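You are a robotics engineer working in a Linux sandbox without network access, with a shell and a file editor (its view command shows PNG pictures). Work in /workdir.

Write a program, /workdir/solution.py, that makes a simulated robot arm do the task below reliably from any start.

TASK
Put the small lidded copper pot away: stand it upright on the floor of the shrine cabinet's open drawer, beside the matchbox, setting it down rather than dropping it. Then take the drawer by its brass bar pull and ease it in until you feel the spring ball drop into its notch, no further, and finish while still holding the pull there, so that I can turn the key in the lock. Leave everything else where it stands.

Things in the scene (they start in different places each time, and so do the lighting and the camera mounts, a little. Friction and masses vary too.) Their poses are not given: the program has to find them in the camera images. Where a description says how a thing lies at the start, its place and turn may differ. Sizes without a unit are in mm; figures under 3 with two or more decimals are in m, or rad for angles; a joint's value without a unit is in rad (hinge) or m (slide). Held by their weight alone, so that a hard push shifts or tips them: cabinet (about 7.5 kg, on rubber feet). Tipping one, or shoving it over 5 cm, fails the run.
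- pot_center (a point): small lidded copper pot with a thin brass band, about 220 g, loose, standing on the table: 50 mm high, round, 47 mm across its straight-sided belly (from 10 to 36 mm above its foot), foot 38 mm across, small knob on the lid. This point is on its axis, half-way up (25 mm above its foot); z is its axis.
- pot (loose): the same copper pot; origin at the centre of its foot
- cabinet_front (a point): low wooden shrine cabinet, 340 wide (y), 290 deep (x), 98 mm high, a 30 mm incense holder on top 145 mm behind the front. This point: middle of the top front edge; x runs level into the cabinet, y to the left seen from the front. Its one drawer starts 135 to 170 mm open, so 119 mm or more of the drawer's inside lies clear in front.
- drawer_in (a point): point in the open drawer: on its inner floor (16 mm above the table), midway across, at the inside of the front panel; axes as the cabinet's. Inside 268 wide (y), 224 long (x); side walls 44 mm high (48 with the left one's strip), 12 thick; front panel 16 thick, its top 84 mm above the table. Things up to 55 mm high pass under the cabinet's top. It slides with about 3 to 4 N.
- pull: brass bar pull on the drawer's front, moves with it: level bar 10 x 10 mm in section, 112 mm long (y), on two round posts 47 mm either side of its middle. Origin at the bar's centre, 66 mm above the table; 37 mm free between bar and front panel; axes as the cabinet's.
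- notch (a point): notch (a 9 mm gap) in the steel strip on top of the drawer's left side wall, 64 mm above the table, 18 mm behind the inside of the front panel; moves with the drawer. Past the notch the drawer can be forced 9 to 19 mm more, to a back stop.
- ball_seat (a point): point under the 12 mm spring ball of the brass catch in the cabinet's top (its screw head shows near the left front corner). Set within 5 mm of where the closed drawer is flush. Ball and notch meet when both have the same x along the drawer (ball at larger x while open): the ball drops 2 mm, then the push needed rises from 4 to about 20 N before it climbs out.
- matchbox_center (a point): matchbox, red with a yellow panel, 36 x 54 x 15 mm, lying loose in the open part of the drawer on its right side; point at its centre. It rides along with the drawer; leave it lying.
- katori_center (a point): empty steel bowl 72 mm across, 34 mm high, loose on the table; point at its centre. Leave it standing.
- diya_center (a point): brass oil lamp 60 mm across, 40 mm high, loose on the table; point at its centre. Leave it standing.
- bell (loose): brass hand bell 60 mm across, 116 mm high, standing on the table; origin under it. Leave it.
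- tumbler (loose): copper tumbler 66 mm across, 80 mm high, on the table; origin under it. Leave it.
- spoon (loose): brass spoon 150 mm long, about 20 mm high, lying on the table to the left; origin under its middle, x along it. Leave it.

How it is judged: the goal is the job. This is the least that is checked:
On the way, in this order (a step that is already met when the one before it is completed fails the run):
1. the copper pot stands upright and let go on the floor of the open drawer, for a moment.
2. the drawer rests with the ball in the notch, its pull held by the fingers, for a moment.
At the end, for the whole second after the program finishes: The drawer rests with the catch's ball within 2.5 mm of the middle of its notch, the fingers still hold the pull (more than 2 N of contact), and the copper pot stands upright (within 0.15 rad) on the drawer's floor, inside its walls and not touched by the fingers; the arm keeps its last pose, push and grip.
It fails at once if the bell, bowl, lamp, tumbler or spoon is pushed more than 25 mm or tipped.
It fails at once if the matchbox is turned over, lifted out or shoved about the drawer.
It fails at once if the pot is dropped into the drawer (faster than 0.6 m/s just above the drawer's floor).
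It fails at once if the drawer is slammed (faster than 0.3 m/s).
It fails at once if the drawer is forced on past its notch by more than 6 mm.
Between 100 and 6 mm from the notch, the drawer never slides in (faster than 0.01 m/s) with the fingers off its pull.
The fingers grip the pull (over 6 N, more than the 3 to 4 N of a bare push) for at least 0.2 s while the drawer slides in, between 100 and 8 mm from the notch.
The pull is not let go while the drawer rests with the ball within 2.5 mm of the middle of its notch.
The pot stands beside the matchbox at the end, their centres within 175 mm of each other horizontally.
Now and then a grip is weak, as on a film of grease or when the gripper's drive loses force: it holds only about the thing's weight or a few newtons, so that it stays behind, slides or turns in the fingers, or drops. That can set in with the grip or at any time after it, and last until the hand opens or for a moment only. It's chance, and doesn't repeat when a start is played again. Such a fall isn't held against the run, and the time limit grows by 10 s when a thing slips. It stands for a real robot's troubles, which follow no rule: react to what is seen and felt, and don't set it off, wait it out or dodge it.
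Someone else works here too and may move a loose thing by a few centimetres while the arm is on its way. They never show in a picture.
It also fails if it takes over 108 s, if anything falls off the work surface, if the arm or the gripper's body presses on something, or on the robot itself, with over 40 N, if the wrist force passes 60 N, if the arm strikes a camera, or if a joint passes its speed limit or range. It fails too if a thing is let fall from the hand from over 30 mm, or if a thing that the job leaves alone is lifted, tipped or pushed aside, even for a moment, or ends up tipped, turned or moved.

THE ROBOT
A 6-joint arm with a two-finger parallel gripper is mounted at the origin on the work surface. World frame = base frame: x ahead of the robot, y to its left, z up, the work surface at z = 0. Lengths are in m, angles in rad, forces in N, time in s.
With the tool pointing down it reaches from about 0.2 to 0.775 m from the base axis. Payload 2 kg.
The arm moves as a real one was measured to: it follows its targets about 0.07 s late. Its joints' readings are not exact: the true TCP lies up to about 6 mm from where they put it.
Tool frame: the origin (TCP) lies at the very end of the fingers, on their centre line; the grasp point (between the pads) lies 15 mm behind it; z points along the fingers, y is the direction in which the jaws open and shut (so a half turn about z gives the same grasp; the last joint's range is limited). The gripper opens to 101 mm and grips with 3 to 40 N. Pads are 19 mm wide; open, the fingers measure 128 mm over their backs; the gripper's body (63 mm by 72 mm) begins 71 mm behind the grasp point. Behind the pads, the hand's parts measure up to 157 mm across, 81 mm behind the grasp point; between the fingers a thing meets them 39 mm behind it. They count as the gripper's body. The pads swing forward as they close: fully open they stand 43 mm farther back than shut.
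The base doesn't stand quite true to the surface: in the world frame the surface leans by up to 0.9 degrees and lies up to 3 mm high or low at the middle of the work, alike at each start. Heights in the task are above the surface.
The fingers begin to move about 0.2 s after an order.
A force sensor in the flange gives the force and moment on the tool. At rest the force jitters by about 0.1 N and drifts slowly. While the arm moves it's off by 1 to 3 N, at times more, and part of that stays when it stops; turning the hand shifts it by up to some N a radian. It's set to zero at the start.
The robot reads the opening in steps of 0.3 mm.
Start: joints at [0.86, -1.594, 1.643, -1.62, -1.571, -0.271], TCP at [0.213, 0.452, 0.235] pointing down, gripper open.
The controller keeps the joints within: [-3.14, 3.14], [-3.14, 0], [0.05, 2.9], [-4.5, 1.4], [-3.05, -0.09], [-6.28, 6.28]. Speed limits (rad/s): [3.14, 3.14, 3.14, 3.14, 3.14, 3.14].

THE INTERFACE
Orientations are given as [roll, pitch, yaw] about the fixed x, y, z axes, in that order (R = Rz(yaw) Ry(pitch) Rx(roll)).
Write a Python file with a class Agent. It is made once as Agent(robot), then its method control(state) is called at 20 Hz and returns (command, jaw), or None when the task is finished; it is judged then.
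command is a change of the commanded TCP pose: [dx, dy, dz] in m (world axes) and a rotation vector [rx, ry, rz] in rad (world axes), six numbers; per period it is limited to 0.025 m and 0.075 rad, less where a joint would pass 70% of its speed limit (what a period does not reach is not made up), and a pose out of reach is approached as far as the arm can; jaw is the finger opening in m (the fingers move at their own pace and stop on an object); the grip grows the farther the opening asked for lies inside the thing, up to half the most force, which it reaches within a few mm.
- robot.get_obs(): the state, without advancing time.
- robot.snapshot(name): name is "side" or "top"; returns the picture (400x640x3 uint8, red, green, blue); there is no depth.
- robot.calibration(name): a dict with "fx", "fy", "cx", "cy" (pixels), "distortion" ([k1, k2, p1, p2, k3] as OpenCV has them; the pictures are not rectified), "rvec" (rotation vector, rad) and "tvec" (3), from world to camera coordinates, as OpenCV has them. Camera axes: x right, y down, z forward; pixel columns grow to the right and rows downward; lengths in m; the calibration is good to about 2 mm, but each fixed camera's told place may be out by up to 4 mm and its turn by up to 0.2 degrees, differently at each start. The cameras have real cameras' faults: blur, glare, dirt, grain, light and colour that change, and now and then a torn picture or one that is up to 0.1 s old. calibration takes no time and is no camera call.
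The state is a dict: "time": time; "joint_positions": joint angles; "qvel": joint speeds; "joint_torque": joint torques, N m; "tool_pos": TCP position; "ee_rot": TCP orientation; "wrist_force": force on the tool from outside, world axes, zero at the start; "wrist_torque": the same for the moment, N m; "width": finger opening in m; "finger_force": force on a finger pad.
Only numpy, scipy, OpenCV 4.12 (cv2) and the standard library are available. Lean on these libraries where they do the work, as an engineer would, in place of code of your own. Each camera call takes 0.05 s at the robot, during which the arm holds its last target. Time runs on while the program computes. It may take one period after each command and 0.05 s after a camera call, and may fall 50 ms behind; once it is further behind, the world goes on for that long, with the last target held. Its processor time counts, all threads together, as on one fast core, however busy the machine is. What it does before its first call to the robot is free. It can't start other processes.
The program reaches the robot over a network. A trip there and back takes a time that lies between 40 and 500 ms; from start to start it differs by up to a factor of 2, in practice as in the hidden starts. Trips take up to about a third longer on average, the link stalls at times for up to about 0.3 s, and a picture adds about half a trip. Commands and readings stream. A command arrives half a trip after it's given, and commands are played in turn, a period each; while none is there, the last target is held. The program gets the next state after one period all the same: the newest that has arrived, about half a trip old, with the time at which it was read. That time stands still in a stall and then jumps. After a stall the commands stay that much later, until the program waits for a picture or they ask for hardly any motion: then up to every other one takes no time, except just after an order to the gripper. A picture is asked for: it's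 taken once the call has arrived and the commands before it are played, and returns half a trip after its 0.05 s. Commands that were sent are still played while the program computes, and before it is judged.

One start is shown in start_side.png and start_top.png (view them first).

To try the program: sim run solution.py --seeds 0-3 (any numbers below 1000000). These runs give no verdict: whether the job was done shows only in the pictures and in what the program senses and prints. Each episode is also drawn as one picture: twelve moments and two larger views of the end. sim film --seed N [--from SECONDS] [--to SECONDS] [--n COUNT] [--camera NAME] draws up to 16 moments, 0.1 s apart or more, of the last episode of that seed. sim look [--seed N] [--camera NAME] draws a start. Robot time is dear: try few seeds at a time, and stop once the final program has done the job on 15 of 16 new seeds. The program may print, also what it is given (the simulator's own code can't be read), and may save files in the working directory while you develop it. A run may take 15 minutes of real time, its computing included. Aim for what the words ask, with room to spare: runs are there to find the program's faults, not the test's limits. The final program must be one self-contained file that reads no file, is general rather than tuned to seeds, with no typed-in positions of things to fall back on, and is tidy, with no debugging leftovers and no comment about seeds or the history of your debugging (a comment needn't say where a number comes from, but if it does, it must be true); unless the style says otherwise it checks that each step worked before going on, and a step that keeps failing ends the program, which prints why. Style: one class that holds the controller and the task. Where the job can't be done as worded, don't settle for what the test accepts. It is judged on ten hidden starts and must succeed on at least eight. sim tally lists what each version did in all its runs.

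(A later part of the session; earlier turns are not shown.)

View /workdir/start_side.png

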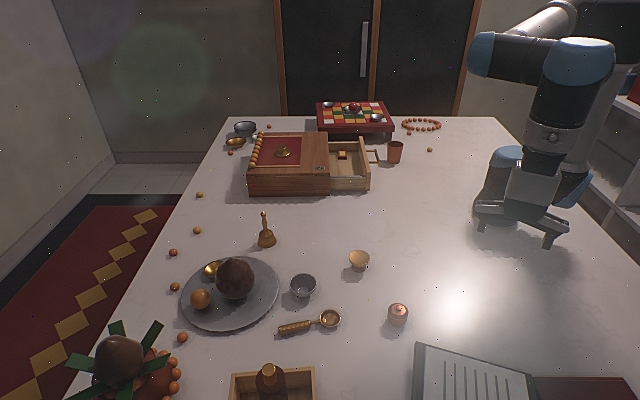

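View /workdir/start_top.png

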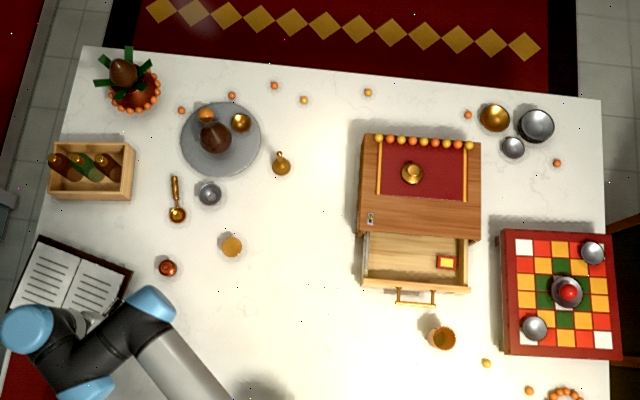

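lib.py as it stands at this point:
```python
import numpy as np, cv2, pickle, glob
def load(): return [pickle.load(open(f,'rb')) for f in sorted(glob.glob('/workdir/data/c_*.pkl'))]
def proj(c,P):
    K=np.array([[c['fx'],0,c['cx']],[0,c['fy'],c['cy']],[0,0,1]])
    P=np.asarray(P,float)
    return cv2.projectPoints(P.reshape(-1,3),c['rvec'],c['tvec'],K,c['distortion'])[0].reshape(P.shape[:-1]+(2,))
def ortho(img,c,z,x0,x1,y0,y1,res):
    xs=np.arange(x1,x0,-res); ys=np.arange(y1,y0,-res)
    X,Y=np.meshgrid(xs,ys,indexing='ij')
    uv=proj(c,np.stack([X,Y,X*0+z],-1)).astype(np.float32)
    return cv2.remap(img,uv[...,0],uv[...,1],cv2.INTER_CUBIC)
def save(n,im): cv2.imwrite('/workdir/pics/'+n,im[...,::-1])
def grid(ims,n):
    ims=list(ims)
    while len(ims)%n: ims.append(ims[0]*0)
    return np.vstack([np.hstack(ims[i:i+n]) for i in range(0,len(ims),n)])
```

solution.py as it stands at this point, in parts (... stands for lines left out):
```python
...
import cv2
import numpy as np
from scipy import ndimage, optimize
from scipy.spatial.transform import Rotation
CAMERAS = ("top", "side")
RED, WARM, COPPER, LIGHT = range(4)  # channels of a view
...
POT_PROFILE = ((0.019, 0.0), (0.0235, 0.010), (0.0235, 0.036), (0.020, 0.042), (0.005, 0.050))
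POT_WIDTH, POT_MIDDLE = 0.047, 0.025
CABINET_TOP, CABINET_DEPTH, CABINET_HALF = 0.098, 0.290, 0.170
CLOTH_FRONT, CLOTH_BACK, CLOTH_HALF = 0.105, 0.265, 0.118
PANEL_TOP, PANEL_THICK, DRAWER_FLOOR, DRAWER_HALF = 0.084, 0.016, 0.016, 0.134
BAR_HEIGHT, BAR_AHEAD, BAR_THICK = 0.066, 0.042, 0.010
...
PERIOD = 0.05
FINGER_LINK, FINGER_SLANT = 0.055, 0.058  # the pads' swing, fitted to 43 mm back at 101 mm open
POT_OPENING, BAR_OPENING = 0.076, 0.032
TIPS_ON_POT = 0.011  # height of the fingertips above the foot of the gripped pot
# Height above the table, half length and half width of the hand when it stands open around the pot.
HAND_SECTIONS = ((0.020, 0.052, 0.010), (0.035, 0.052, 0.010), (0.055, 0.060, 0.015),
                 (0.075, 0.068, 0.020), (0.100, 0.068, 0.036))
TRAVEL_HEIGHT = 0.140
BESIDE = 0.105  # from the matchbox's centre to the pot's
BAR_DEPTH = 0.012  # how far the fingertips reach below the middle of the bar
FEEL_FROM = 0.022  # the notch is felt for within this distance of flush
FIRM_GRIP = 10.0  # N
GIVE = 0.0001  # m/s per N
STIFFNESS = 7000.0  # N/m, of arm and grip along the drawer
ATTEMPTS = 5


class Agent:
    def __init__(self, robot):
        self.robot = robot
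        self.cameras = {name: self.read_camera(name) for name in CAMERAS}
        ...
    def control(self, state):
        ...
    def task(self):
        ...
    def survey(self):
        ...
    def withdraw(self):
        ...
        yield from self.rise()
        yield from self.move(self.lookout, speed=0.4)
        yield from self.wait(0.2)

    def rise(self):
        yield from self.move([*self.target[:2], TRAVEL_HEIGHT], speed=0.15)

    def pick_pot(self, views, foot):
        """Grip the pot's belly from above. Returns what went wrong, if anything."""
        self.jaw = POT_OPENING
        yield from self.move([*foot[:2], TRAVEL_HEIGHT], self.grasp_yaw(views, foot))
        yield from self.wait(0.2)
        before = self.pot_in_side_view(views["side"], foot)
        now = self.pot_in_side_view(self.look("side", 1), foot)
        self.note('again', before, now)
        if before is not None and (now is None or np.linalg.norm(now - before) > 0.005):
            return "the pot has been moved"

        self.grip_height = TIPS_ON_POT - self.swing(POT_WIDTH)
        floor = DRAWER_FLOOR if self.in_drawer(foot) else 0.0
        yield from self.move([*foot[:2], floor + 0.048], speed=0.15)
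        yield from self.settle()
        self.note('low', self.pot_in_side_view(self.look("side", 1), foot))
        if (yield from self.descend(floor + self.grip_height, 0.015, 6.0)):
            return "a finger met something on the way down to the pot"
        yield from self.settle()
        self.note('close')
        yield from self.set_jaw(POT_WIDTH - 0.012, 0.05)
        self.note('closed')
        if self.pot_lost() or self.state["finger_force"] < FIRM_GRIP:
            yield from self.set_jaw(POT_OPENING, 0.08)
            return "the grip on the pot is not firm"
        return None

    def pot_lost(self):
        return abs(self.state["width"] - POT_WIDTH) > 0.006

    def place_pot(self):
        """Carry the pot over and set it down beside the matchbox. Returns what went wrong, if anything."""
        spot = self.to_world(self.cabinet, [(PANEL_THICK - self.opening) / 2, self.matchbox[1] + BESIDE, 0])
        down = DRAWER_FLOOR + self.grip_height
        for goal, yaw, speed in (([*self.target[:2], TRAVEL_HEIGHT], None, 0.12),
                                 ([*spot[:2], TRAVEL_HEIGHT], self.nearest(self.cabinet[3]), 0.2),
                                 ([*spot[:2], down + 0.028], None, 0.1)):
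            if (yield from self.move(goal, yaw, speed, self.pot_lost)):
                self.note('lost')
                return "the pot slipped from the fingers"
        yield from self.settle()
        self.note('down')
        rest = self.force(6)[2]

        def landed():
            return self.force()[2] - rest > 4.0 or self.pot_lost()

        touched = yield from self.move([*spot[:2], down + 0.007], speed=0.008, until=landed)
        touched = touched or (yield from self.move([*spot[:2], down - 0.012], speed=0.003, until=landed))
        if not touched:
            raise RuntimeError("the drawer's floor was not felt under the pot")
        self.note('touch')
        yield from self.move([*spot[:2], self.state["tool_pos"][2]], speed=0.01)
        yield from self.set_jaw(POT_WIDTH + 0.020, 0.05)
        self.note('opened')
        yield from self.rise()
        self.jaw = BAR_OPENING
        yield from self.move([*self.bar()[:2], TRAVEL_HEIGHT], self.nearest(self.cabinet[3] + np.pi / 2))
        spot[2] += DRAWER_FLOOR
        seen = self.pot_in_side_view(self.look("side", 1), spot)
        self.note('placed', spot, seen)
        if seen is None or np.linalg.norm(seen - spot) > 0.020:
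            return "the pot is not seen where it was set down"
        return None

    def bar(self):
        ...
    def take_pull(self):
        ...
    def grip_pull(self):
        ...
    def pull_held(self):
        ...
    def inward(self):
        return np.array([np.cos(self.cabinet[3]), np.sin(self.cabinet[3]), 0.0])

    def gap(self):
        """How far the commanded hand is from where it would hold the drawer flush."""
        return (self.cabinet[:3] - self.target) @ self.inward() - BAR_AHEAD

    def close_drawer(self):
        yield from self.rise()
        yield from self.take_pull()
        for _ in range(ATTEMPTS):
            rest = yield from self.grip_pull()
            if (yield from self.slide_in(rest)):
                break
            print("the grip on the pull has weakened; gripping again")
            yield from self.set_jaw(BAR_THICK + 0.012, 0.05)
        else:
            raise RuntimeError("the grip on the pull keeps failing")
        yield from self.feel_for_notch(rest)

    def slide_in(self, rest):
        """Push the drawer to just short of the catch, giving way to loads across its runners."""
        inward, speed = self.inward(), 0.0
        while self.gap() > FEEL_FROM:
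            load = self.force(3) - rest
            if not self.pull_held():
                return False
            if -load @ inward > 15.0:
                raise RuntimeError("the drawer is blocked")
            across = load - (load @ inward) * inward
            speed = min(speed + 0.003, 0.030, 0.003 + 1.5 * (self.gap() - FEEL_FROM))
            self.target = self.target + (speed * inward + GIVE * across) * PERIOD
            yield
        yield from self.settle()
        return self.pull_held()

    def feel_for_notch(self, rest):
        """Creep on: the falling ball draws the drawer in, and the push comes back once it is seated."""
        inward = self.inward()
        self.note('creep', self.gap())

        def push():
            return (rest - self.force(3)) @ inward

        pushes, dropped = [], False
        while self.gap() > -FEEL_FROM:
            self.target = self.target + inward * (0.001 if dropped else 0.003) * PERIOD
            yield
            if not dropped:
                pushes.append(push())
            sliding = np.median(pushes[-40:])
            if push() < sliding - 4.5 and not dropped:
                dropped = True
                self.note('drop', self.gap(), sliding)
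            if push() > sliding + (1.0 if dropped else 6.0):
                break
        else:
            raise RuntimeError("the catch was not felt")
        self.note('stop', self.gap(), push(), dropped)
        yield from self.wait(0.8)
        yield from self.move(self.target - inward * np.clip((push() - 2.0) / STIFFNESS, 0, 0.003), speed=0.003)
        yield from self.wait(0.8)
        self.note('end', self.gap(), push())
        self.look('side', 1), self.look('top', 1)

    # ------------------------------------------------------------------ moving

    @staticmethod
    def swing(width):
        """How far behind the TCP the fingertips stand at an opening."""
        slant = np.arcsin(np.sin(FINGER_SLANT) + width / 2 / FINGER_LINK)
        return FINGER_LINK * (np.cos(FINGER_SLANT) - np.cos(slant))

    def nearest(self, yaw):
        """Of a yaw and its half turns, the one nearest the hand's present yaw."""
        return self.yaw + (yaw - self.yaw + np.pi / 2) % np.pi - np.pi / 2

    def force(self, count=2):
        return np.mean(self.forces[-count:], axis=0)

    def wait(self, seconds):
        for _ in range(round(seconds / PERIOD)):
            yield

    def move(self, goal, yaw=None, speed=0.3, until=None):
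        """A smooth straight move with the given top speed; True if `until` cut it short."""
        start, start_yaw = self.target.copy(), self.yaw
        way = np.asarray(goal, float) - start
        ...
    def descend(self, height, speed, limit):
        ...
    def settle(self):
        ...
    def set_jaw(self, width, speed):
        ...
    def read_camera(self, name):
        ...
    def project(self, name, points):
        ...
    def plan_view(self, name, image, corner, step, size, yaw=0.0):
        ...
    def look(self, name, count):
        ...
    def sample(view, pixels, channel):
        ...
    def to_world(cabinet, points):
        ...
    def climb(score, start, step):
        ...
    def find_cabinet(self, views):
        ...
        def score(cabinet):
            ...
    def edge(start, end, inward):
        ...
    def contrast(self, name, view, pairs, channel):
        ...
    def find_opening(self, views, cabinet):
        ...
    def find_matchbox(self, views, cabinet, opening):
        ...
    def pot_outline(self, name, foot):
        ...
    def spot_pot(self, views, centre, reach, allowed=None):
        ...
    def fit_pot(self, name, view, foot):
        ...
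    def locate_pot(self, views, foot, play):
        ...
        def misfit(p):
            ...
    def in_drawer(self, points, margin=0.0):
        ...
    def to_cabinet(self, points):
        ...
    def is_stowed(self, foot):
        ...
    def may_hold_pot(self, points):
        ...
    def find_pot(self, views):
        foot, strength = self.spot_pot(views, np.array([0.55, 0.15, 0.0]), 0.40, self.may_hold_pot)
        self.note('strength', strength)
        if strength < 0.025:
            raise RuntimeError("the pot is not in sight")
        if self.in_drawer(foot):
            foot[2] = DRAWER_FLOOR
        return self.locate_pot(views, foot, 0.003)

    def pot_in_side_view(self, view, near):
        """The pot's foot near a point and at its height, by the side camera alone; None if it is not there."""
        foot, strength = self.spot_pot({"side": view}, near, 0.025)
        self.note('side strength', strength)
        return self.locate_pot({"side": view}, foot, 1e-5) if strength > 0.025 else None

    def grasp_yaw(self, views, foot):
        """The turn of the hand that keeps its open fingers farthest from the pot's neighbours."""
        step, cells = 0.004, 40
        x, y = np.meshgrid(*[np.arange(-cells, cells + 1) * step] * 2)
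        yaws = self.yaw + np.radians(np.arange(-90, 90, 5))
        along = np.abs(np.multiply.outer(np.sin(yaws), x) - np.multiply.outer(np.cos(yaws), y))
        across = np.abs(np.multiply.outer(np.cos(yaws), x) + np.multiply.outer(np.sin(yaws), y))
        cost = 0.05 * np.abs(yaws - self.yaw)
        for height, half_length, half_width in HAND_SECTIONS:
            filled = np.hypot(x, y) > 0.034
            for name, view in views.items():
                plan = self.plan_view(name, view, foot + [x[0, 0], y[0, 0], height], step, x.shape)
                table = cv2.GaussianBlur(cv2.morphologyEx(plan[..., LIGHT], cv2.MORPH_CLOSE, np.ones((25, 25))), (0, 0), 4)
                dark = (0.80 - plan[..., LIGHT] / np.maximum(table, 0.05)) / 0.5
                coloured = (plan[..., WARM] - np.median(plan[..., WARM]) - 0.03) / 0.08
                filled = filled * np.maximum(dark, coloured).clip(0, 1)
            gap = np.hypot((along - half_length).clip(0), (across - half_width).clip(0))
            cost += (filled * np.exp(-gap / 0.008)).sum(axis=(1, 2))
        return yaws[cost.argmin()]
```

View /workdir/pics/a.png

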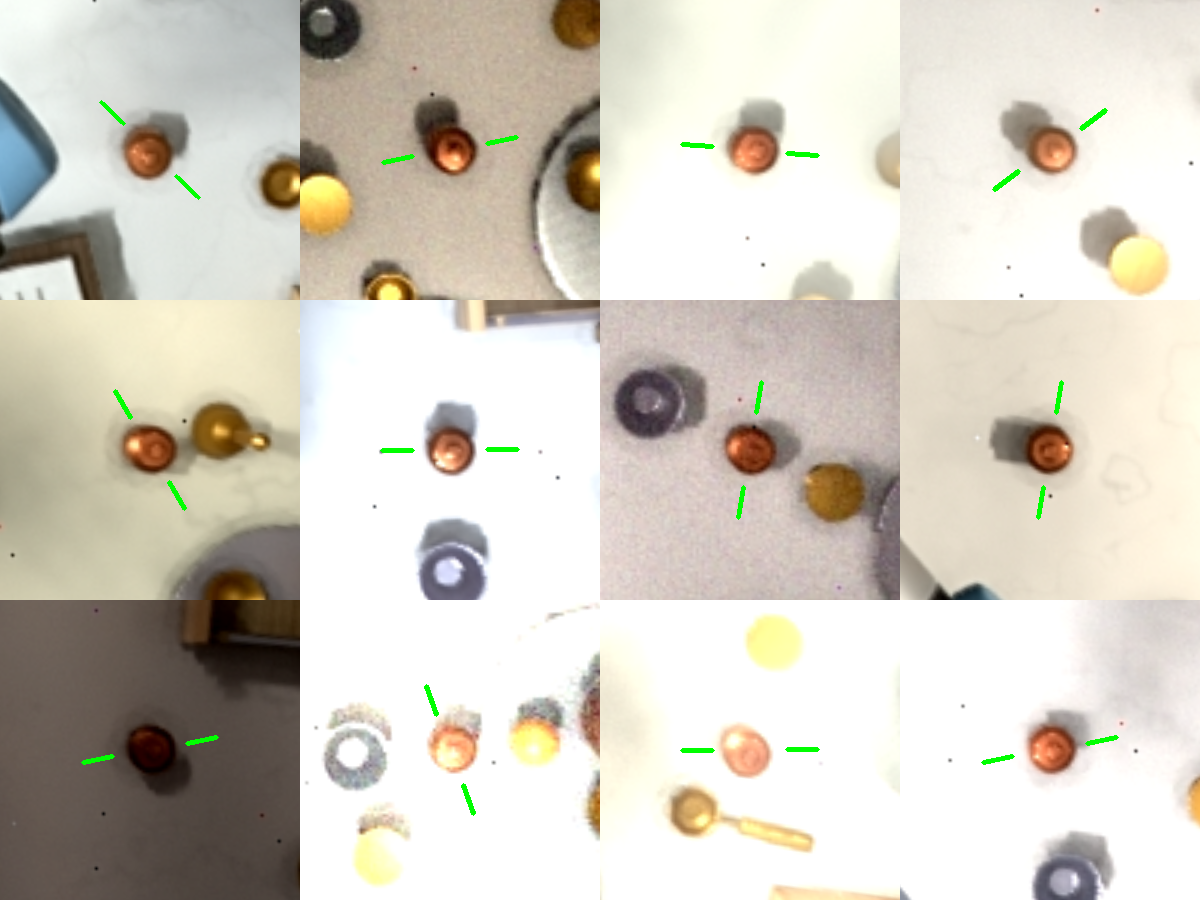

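```bash
cd /workdir; cat > v.py <<'E'
import sys,glob
from lib import *
A=[]
for f in sys.argv[1:]:
    L=pickle.load(open(f,'rb'))
    n=[(i,a) for i,a in L['notes'] if a[0]=='placed'][-1]
    im=[p[2] for p in L['pics'] if p[0]==n[0] and p[1]=='side'][0]
    c=proj(L['cal']['side'],n[1][1]).astype(int)
    for im in(im,[p[2] for p in L['pics'] if p[1]=='side'][-1]):
        A.append(cv2.resize(im[c[1]-55:c[1]+25,c[0]-45:c[0]+45],None,fx=5,fy=5,interpolation=cv2.INTER_CUBIC))
save('a.png',grid(A,4))
E
python3 v.py data/r_2224*.pkl; python3 - <<'E'
import pickle,numpy as np
for f,t in(('222404216',4.9),('222403994',4.5),('222486099',4.8),('222491500',4.3)):
    L=pickle.load(open(f'/workdir/data/r_{f}.pkl','rb'))
    ft=[a for i,a in L['notes'] if a[0]=='see'][0][-1]
    s=min((r[0] for r in L['rows']),key=lambda s:abs(s['time']-t)); print(s['time'],np.linalg.norm(s['tool_pos']-ft-[0,0,.025]),np.linalg.norm((s['tool_pos']-ft)[:2]))
E
```

View /workdir/pics/a.png

```text
4.9 0.17138978195985863 0.10014107161653502
4.5083 0.29113692005430375 0.23983689535260624
4.7833 0.16406182006250547 0.09045934166275445
4.3167 0.16336809413372208 0.08622829829639737
```

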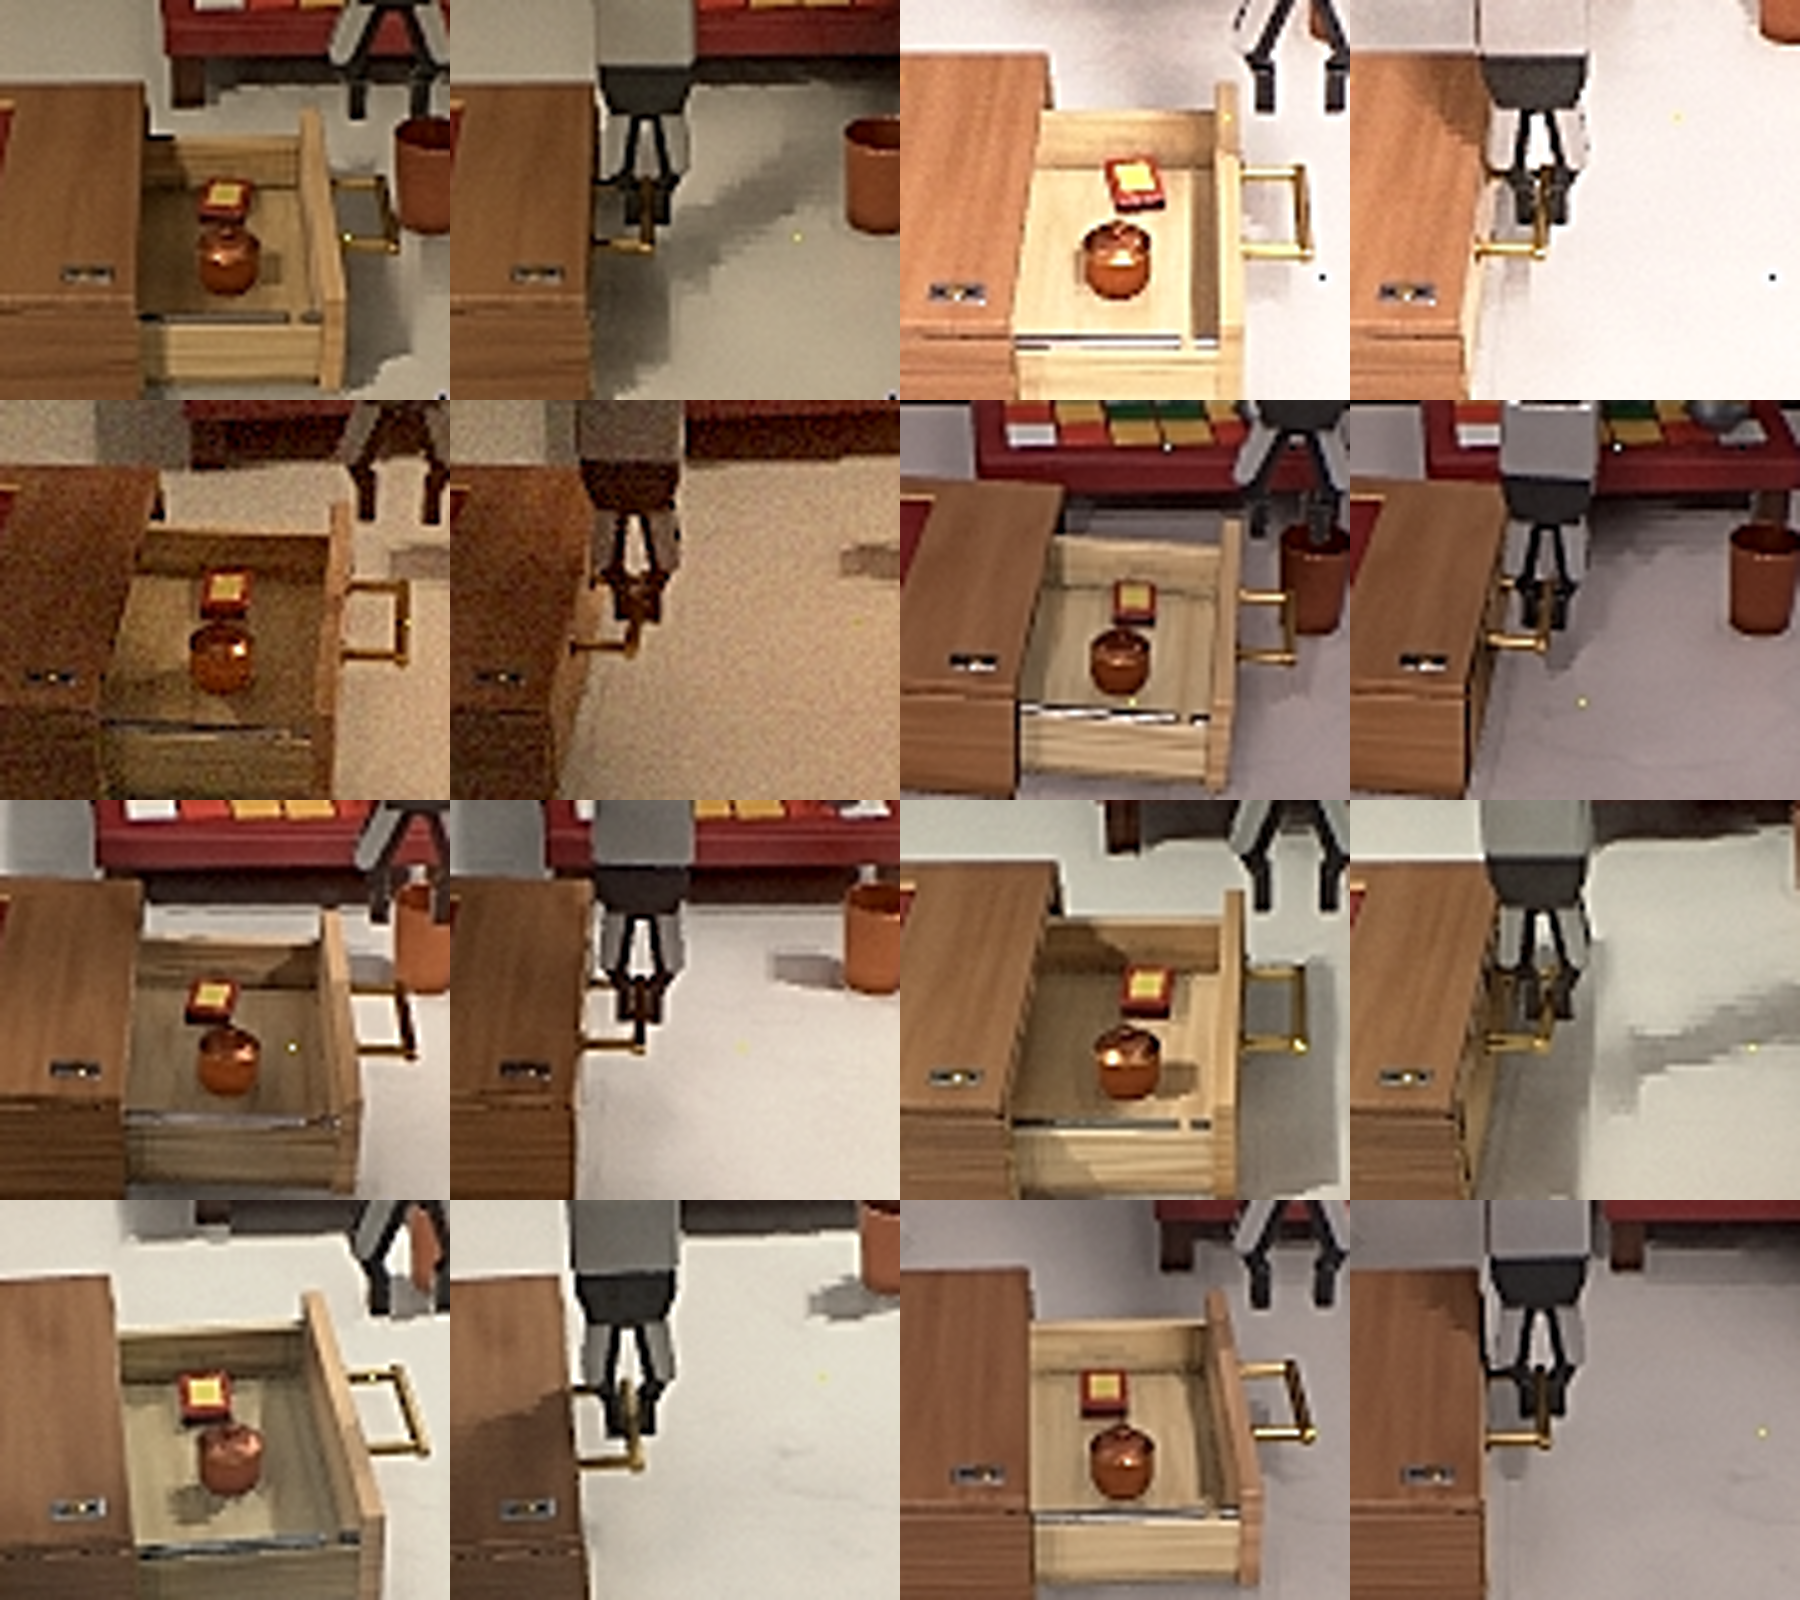

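```bash
cd /workdir; python3 - <<'E'
import pickle,numpy as np,glob
for f in sorted(glob.glob('data/r_2224*.pkl')):
    L=pickle.load(open(f,'rb')); N={a[0]:(i,a) for i,a in L['notes']}
    y=N['see'][1][1][3]; u=np.array([np.cos(y),np.sin(y),0])
    F=np.array([-r[0]['wrist_force']@u for r in L['rows']]); F=np.convolve(F,np.ones(3)/3)[:len(F)]
    c,d,e=N['creep'][0],N['drop'][0],N['end'][0]; b=np.median(F[d-40:d])
    T=np.array([r[0]['time'] for r in L['rows']])
    print('noise %.1f %.1f dip %.1f peak %.1f end %.1f'%((F[c:d-12]-b).min(),(F[c:d-12]-b).max(),F[d:e].min()-b,F[d:e].max()-b,F[e]-b), 'maxstall %.2f'%np.diff(T[c:e]).max())
E
python3 - <<'E'
s=open('/workdir/solution.py').read()
a=s.index("    def pick_pot("); b=s.index("        if (yield from self.descend(floor")
s=s[:a]+'''    def pick_pot(self, views, foot):
        """Grip the pot's belly from above. Returns what went wrong, if anything."""
        floor = DRAWER_FLOOR if self.in_drawer(foot) else 0.0
        before, strength = self.pot_in_side_view(views["side"], foot)
        self.jaw = POT_OPENING
        yield from self.move([*foot[:2], TRAVEL_HEIGHT], self.grasp_yaw(views, foot))
        now, seen = self.pot_in_side_view(self.look("side", 1), foot)
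        self.note('again', before, now, strength, seen)
        if seen < 0.4 * strength or np.linalg.norm(now - before) > 0.006:
            return "the pot has been moved"
        yield from self.move([*foot[:2], floor + 0.048], speed=0.15)
        now, seen = self.pot_in_side_view(self.look("side", 1), foot)
        self.note('low', now, seen)
        if seen > 0.6 * strength and np.linalg.norm(now - before) > 0.009:  # a finger may hide part of it
            return "the pot has been moved"
        yield from self.settle()
        self.grip_height = TIPS_ON_POT - self.swing(POT_WIDTH)
'''+s[b:]
s=s.replace('''if self.pot_lost() or self.state["finger_force"] < FIRM_GRIP:''','''if abs(self.state["width"] - POT_WIDTH) > 0.005 or self.state["finger_force"] < FIRM_GRIP:''')
s=s.replace('''return abs(self.state["width"] - POT_WIDTH) > 0.006''','''return self.state["width"] < self.jaw + 0.002''')
s=s.replace("down + 0.028","down + 0.030")
s=s.replace('''        spot[2] += DRAWER_FLOOR
        seen = self.pot_in_side_view(self.look("side", 1), spot)
        self.note('placed', spot, seen)
        if seen is None or np.linalg.norm(seen - spot) > 0.020:''','''        spot[2] = DRAWER_FLOOR
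        now, seen = self.pot_in_side_view(self.look("side", 1), spot)
        self.note('placed', spot, now, seen)
        if seen < POT_SEEN or np.linalg.norm(now - spot) > 0.018:''')
a=s.index("    def pot_in_side_view("); b=s.index("    def grasp_yaw(")
s=s[:a]+'''    def pot_in_side_view(self, view, near):
        """The pot's foot near a point and at its height, by the side camera alone, and how clearly it shows."""
        foot, strength = self.spot_pot({"side": view}, near, 0.045)
        return self.locate_pot({"side": view}, foot, 1e-5), strength

'''+s[b:]
s=s.replace("if strength < 0.025:","if strength < POT_SEEN:").replace("ATTEMPTS = 5","POT_SEEN = 0.02  # least strength of a copper patch that counts as the pot\nATTEMPTS = 5").replace("BESIDE = 0.105","BESIDE = 0.112").replace("FEEL_FROM = 0.022","FEEL_FROM = 0.024")
a=s.index("    def close_drawer("); b=s.index("    def slide_in(")
s=s[:a]+'''    def close_drawer(self):
        yield from self.rise()
        yield from self.take_pull()
        for _ in range(ATTEMPTS):
            rest = yield from self.grip_pull()
            if (yield from self.slide_in(rest)) and (yield from self.feel_for_notch(rest)):
                return
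            print("the grip on the pull has weakened; gripping again")
            yield from self.set_jaw(BAR_THICK + 0.012, 0.05)
        raise RuntimeError("the grip on the pull keeps failing")

'''+s[b:]
a=s.index("    def feel_for_notch("); b=s.index("    # ------------------------------------------------------------------ moving")
s=s[:a]+'''    def feel_for_notch(self, rest):
        """Creep on: the dropping ball draws the drawer in, and the push comes back once it is seated.

        Returns False if the grip weakens while the ball is still outside the notch.
        """
        inward = self.inward()
        self.note('creep', self.gap())

        def push():
            return (rest - self.force(3)) @ inward

        pushes, dropped_at, halted = [push()], None, 0
        while True:
            sliding = np.median(pushes[-50:])
            extra = push() - sliding
            if dropped_at is not None:
                if extra > 1.0 or dropped_at - self.gap() > 0.006:
                    break
            elif extra < -6.0:
                dropped_at = self.gap()
                self.note('drop', self.gap(), sliding)
            elif extra > 7.0:
                break
            elif self.gap() < -FEEL_FROM:
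                raise RuntimeError("the catch was not felt")
            else:
                pushes.append(push())
            if dropped_at is None and not self.pull_held():
                halted += 1
                if halted * PERIOD > 0.8:  # the readings have caught up, and they show no drop
                    return False
            else:
                halted = 0
                speed = 0.003 if dropped_at is None and extra > -3.0 else 0.001
                self.target = self.target + inward * speed * PERIOD
            yield
        self.note('stop', self.gap(), push())
        yield from self.wait(0.8)
        excess = np.clip((push() - 2.0) / STIFFNESS, 0.0, 0.003)
        yield from self.move(self.target - inward * excess, speed=0.003)
        yield from self.wait(0.8)
        self.note('end', self.gap(), push())
        if dropped_at is None:
            raise RuntimeError("the drawer resists, but the ball was not felt to drop")
        return True

'''+s[b:]
open('/workdir/solution.py','w').write(s)
E
cat > drop.txt <<'E'

_B2=Agent
class Agent(_B2):
    t0=None; done=False
    def control(s,st):
        r=super().control(st)
        if s.t0 is None and any(a[0]=='closed' for i,a in s.log['notes']):
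            s.t0=st['time']; s.delay=np.random.default_rng().uniform(0.6,4.2); print('DROP after',s.delay)
        if r and s.t0 is not None and s.delay<st['time']-s.t0<s.delay+0.6 and s.jaw<0.04: return r[0],0.0475
        if sum(a[0]=='closed' for i,a in s.log['notes'])>1:
            _p.dump(s.log,open(s.name,'wb')); return None
        return r
E
cat solution.py wrap.txt drop.txt > devdrop.py; sim run devdrop.py --seeds 12-19 | cut -d'|' -f1
```

```text
noise -0.5 0.9 dip -13.4 peak 3.4 end -2.5 maxstall 0.11
noise -0.6 0.7 dip -13.3 peak 4.1 end -4.0 maxstall 0.10
noise -0.5 1.2 dip -13.8 peak 3.8 end -3.0 maxstall 0.17
noise -0.9 0.7 dip -13.8 peak 3.5 end -3.6 maxstall 0.19
noise -1.1 0.3 dip -13.8 peak 3.2 end -2.9 maxstall 0.23
noise -0.7 1.2 dip -13.7 peak 3.6 end -3.1 maxstall 0.25
noise -1.3 0.7 dip -13.6 peak 3.9 end -3.3 maxstall 0.19
noise -0.3 0.6 dip -14.4 peak 3.8 end -2.9 maxstall 0.22
seed 12: ran (58.03 s, 0.1 s of it while the program computed)
  peaks (forces smoothed over 0.04 s; joint_speed as a share of its limit): {'wrist_N': 11.74, 'joint_speed': 0.4}
  printed:
    /workdir/data/r_222644083.pkl
    0.0 strength 0.11412929 
    0.0 see [ 0.6249 -0.049   0.0064 -0.0851] 0.14300000000000002 [-0.0562 -0.0935] [0.6477 0.2346 0.0006] 
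    5.8 again [0.6488 0.2332 0.0006] [0.6488 0.2332 0.0006] 0.09738359 0.095688455 
    7.6 low [0.6488 0.2332 0.0006] 0.08928323 
    12.2 close 
    14.1 closed 
    DROP after 2.7766019872619854
    18.3 lost 
    the pot slipped from the fingers; looking again
    21.3 strength 0.047854625 
    21.3 see [ 0.6249 -0.049   0.0064 -0.0851] 0.14300000000000002 [-0.0562 -0.0935] [ 0.5214 -0.105   0.0179] 
    36.3 grip 
    41.9 creep 0.023904667108769005 
    51.1 drop -0.002895332891222277 4.977686699650336 
    54.2 stop -0.00604533289122125 6.249201982446138 
    56.3 end -0.0049719073627933486 1.5986984720822355 
seed 13: ran (33.93 s, 0.31 s of it while the program computed)
  peaks (forces smoothed over 0.04 s; joint_speed as a share of its limit): {'wrist_N': 6.03, 'joint_speed': 0.22}; upsets: ['pot was moved 32 mm at 3.4 s']
  printed:
    /workdir/data/r_222643066.pkl
    0.0 strength 0.09710011 
    0.0 see [ 0.6158 -0.0821  0.0066 -0.0654] 0.139 [-0.0603 -0.0874] [0.5486 0.3286 0.001 ] 
    4.0 again [0.5467 0.3279 0.001 ] [0.5295 0.3009 0.001 ] 0.11494514 0.12638952 
    the pot has been moved; looking again
    6.1 strength 0.10227299 
    6.1 see [ 0.6158 -0.0821  0.0066 -0.0654] 0.139 [-0.0603 -0.0874] [0.5318 0.3021 0.0012] 
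    10.0 again [0.5299 0.3014 0.0012] [0.5299 0.3014 0.0012] 0.117969185 0.13057545 
    11.5 low [0.5293 0.3007 0.0012] 0.13540438 
    15.7 close 
    17.6 closed 
    DROP after 1.0742374444865046
    18.3 lost 
    the pot slipped from the fingers; looking again
    20.8 strength 0.10230678 
    20.8 see [ 0.6158 -0.0821  0.0066 -0.0654] 0.139 [-0.0603 -0.0874] [0.5321 0.3028 0.0011] 
    24.9 again [0.5301 0.3021 0.0011] [0.5301 0.3021 0.0011] 0.1184677 0.13202268 
    26.4 low [0.5296 0.3021 0.0011] 0.13778827 
    30.5 close 
    32.4 closed 
seed 14: ran (27.96 s, 0.11 s of it while the program computed)
  peaks (forces smoothed over 0.04 s; joint_speed as a share of its limit): {'wrist_N': 5.43, 'joint_speed': 0.41}
  printed:
    /workdir/data/r_222643701.pkl
    0.0 strength 0.11890625 
    0.0 see [ 0.6062 -0.2812  0.0079  0.0944] 0.15000000000000002 [-0.0552 -0.0799] [0.4897 0.2683 0.    ] 
    4.0 again [0.4916 0.2676 0.    ] [0.4916 0.2676 0.    ] 0.10976972 0.10713624 
    5.4 low [0.4916 0.2676 0.    ] 0.10782006 
    9.6 close 
    11.4 closed 
    DROP after 0.7479156824299775
    12.2 lost 
    the pot slipped from the fingers; looking again
    14.6 strength 0.1196313 
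    14.6 see [ 0.6062 -0.2812  0.0079  0.0944] 0.15000000000000002 [-0.0552 -0.0799] [0.4931 0.27   0.    ] 
    18.8 again [0.4949 0.2692 0.    ] [0.4949 0.2692 0.    ] 0.11163221 0.11158328 
    20.2 low [0.4949 0.2692 0.    ] 0.10991315 
    24.5 close 
    26.4 closed 
seed 15: stopped at 27.04 s: the force at the wrist passed 60 N (27.04 s, 0.28 s of it while the program computed)
  peaks (forces smoothed over 0.04 s; joint_speed as a share of its limit): {'wrist_N': 61.01, 'joint_speed': 0.38}
  printed:
    /workdir/data/r_222643311.pkl
    0.0 strength 0.1228433 
    0.0 see [ 0.5888 -0.1402  0.0054 -0.135 ] 0.14900000000000002 [-0.0561 -0.0835] [ 0.5795  0.2085 -0.0002] 
    4.2 again [ 0.5789  0.2089 -0.0002] [ 0.5789  0.2089 -0.0002] 0.11890603 0.12472022 
    5.6 low [ 0.5789  0.2089 -0.0002] 0.11874859 
    10.0 close 
    11.8 closed 
    DROP after 2.6464091348077763
    15.7 lost 
    the pot slipped from the fingers; looking again
    18.5 strength 0.04173589 
    18.5 see [ 0.5888 -0.1402  0.0054 -0.135 ] 0.14900000000000002 [-0.0561 -0.0835] [0.3588 0.5464 0.0059] 
    22.2 again [0.359  0.5429 0.0059] [0.359  0.5429 0.0059] 0.044648238 0.041729175 
    23.6 low [0.359  0.5429 0.0059] 0.05327132 
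    26.8 met 
    a finger met something on the way down to the pot; looking again
seed 16: ran (61.38 s, 0.14 s of it while the program computed)
  peaks (forces smoothed over 0.04 s; joint_speed as a share of its limit): {'wrist_N': 11.52, 'joint_speed': 0.32}; upsets: ['pot was moved 20 mm at 3.4 s']
  printed:
    /workdir/data/r_222677676.pkl
    0.0 strength 0.10959926 
    0.0 see [ 0.5873 -0.1641  0.0072 -0.0623] 0.15500000000000003 [-0.0518 -0.0834] [ 0.3508  0.3424 -0.0012] 
    3.8 again [ 0.3535  0.343  -0.0012] [ 0.3725  0.3389 -0.0012] 0.089022785 0.088709146 
    the pot has been moved; looking again
    5.6 strength 0.11560072 
    5.6 see [ 0.5873 -0.1641  0.0072 -0.0623] 0.15500000000000003 [-0.0518 -0.0834] [ 0.3701  0.3385 -0.0013] 
    9.6 again [ 0.3725  0.3388 -0.0013] [ 0.3729  0.3391 -0.0013] 0.091695294 0.088404156 
    11.2 low [ 0.3724  0.3391 -0.0013] 0.0934068 
    15.5 close 
    17.4 closed 
    DROP after 3.8120757125527756
    22.5 lost 
    the pot slipped from the fingers; looking again
    25.6 strength 0.078137234 
    25.6 see [ 0.5873 -0.1641  0.0072 -0.0623] 0.15500000000000003 [-0.0518 -0.0834] [ 0.5045 -0.1907  0.0163] 
    39.4 grip 
    45.4 creep 0.023904667108769102 
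    54.0 drop -0.0013453328912299903 4.68510967843166 
    57.7 stop -0.005045332891229902 5.82187474286499 
    59.8 end -0.004185305514658268 1.8691882653858707 
seed 17: ran (28.86 s, 0.14 s of it while the program computed)
  peaks (forces smoothed over 0.04 s; joint_speed as a share of its limit): {'wrist_N': 8.98, 'joint_speed': 0.4}
  printed:
    /workdir/data/r_222692104.pkl
    0.0 strength 0.07549319 
    0.0 see [ 0.5716 -0.2447  0.0008 -0.0499] 0.14500000000000002 [-0.0633 -0.0909] [0.3493 0.3434 0.001 ] 
    4.1 again [0.3524 0.3414 0.001 ] [0.3524 0.3414 0.001 ] 0.076248325 0.08454915 
    5.6 low [0.3524 0.3414 0.001 ] 0.08288633 
    10.1 close 
    11.9 closed 
    DROP after 0.6958771540316532
    13.9 lost 
    the pot slipped from the fingers; looking again
    15.3 strength 0.09011052 
    15.3 see [ 0.5716 -0.2447  0.0008 -0.0499] 0.14500000000000002 [-0.0633 -0.0909] [ 0.2037  0.3336 -0.0008] 
    19.5 again [ 0.2068  0.3339 -0.0008] [ 0.2068  0.3341 -0.0008] 0.0834003 0.08192566 
    21.1 low [ 0.2065  0.3334 -0.0008] 0.076953635 
    25.4 close 
    27.2 closed 
seed 18: stopped at 36.05 s: the force at the wrist passed 60 N (36.05 s, 0.13 s of it while the program computed)
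  peaks (forces smoothed over 0.04 s; joint_speed as a share of its limit): {'wrist_N': 61.01, 'joint_speed': 0.34}; upsets: ['pot was moved 35 mm at 4.3 s']
  printed:
    /workdir/data/r_222700963.pkl
    0.0 strength 0.11418285 
    0.0 see [ 0.6195 -0.1623  0.0014 -0.1231] 0.16400000000000003 [-0.062  -0.0783] [ 0.6795  0.2143 -0.0012] 
    4.5 again [ 0.6796  0.2164 -0.0012] [ 0.7098  0.2328 -0.0012] 0.09799972 0.09127639 
    the pot has been moved; looking again
    7.2 strength 0.10650579 
    7.2 see [ 0.6195 -0.1623  0.0014 -0.1231] 0.16400000000000003 [-0.062  -0.0783] [ 0.7101  0.2313 -0.0011] 
    11.7 again [ 0.7096  0.2335 -0.0011] [ 0.7096  0.2335 -0.0011] 0.09465376 0.09392689 
    13.2 low [ 0.71    0.2333 -0.0011] 0.08389816 
    17.3 close 
    19.1 closed 
    DROP after 3.8347968619026456
    24.1 lost 
    the pot slipped from the fingers; looking again
    27.5 strength 0.023485586 
    27.5 see [ 0.6195 -0.1623  0.0014 -0.1231] 0.16400000000000003 [-0.062  -0.0783] [0.3619 0.5478 0.005 ] 
    31.1 again [0.3627 0.5439 0.005 ] [0.363  0.5453 0.005 ] 0.020793999 0.020001613 
    32.6 low [0.3624 0.5455 0.005 ] 0.012441039 
    35.8 met 
    a finger met something on the way down to the pot; looking again
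seed 19: ran (27.31 s, 0.21 s of it while the program computed)
  peaks (forces smoothed over 0.04 s; joint_speed as a share of its limit): {'wrist_N': 5.56, 'joint_speed': 0.31}
  printed:
    /workdir/data/r_222728842.pkl
    0.0 strength 0.15611528 
    0.0 see [ 0.6609 -0.1441 -0.0001 -0.14  ] 0.14700000000000002 [-0.0531 -0.1007] [ 0.3472  0.4114 -0.    ] 
    3.4 again [ 0.3494  0.4108 -0.    ] [ 0.3494  0.4108 -0.    ] 0.09561575 0.092832804 
    5.0 low [ 0.3496  0.4114 -0.    ] 0.09500241 
    9.2 close 
    11.0 closed 
    DROP after 0.863154936616839
    13.2 lost 
    the pot slipped from the fingers; looking again
    14.6 strength 0.13583252 
    14.6 see [ 0.6609 -0.1441 -0.0001 -0.14  ] 0.14700000000000002 [-0.0531 -0.1007] [0.4344 0.4278 0.0001] 
    18.2 again [0.4357 0.4272 0.0001] [0.4357 0.4272 0.0001] 0.08250976 0.08063892 
    19.7 low [0.4357 0.4272 0.0001] 0.08589139 
    23.9 close 
    25.8 closed 
seed 12 drawn, picture: /workdir/pics/film_30_12.png
seed 13 drawn, picture: /workdir/pics/film_30_13.png
seed 14 drawn, picture: /workdir/pics/film_30_14.png
seed 15 drawn, picture: /workdir/pics/film_30_15.png
seed 16 drawn, picture: /workdir/pics/film_30_16.png
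seed 17 drawn, picture: /workdir/pics/film_30_17.png
seed 18 drawn, picture: /workdir/pics/film_30_18.png
seed 19 drawn, picture: /workdir/pics/film_30_19.png
8 run
```

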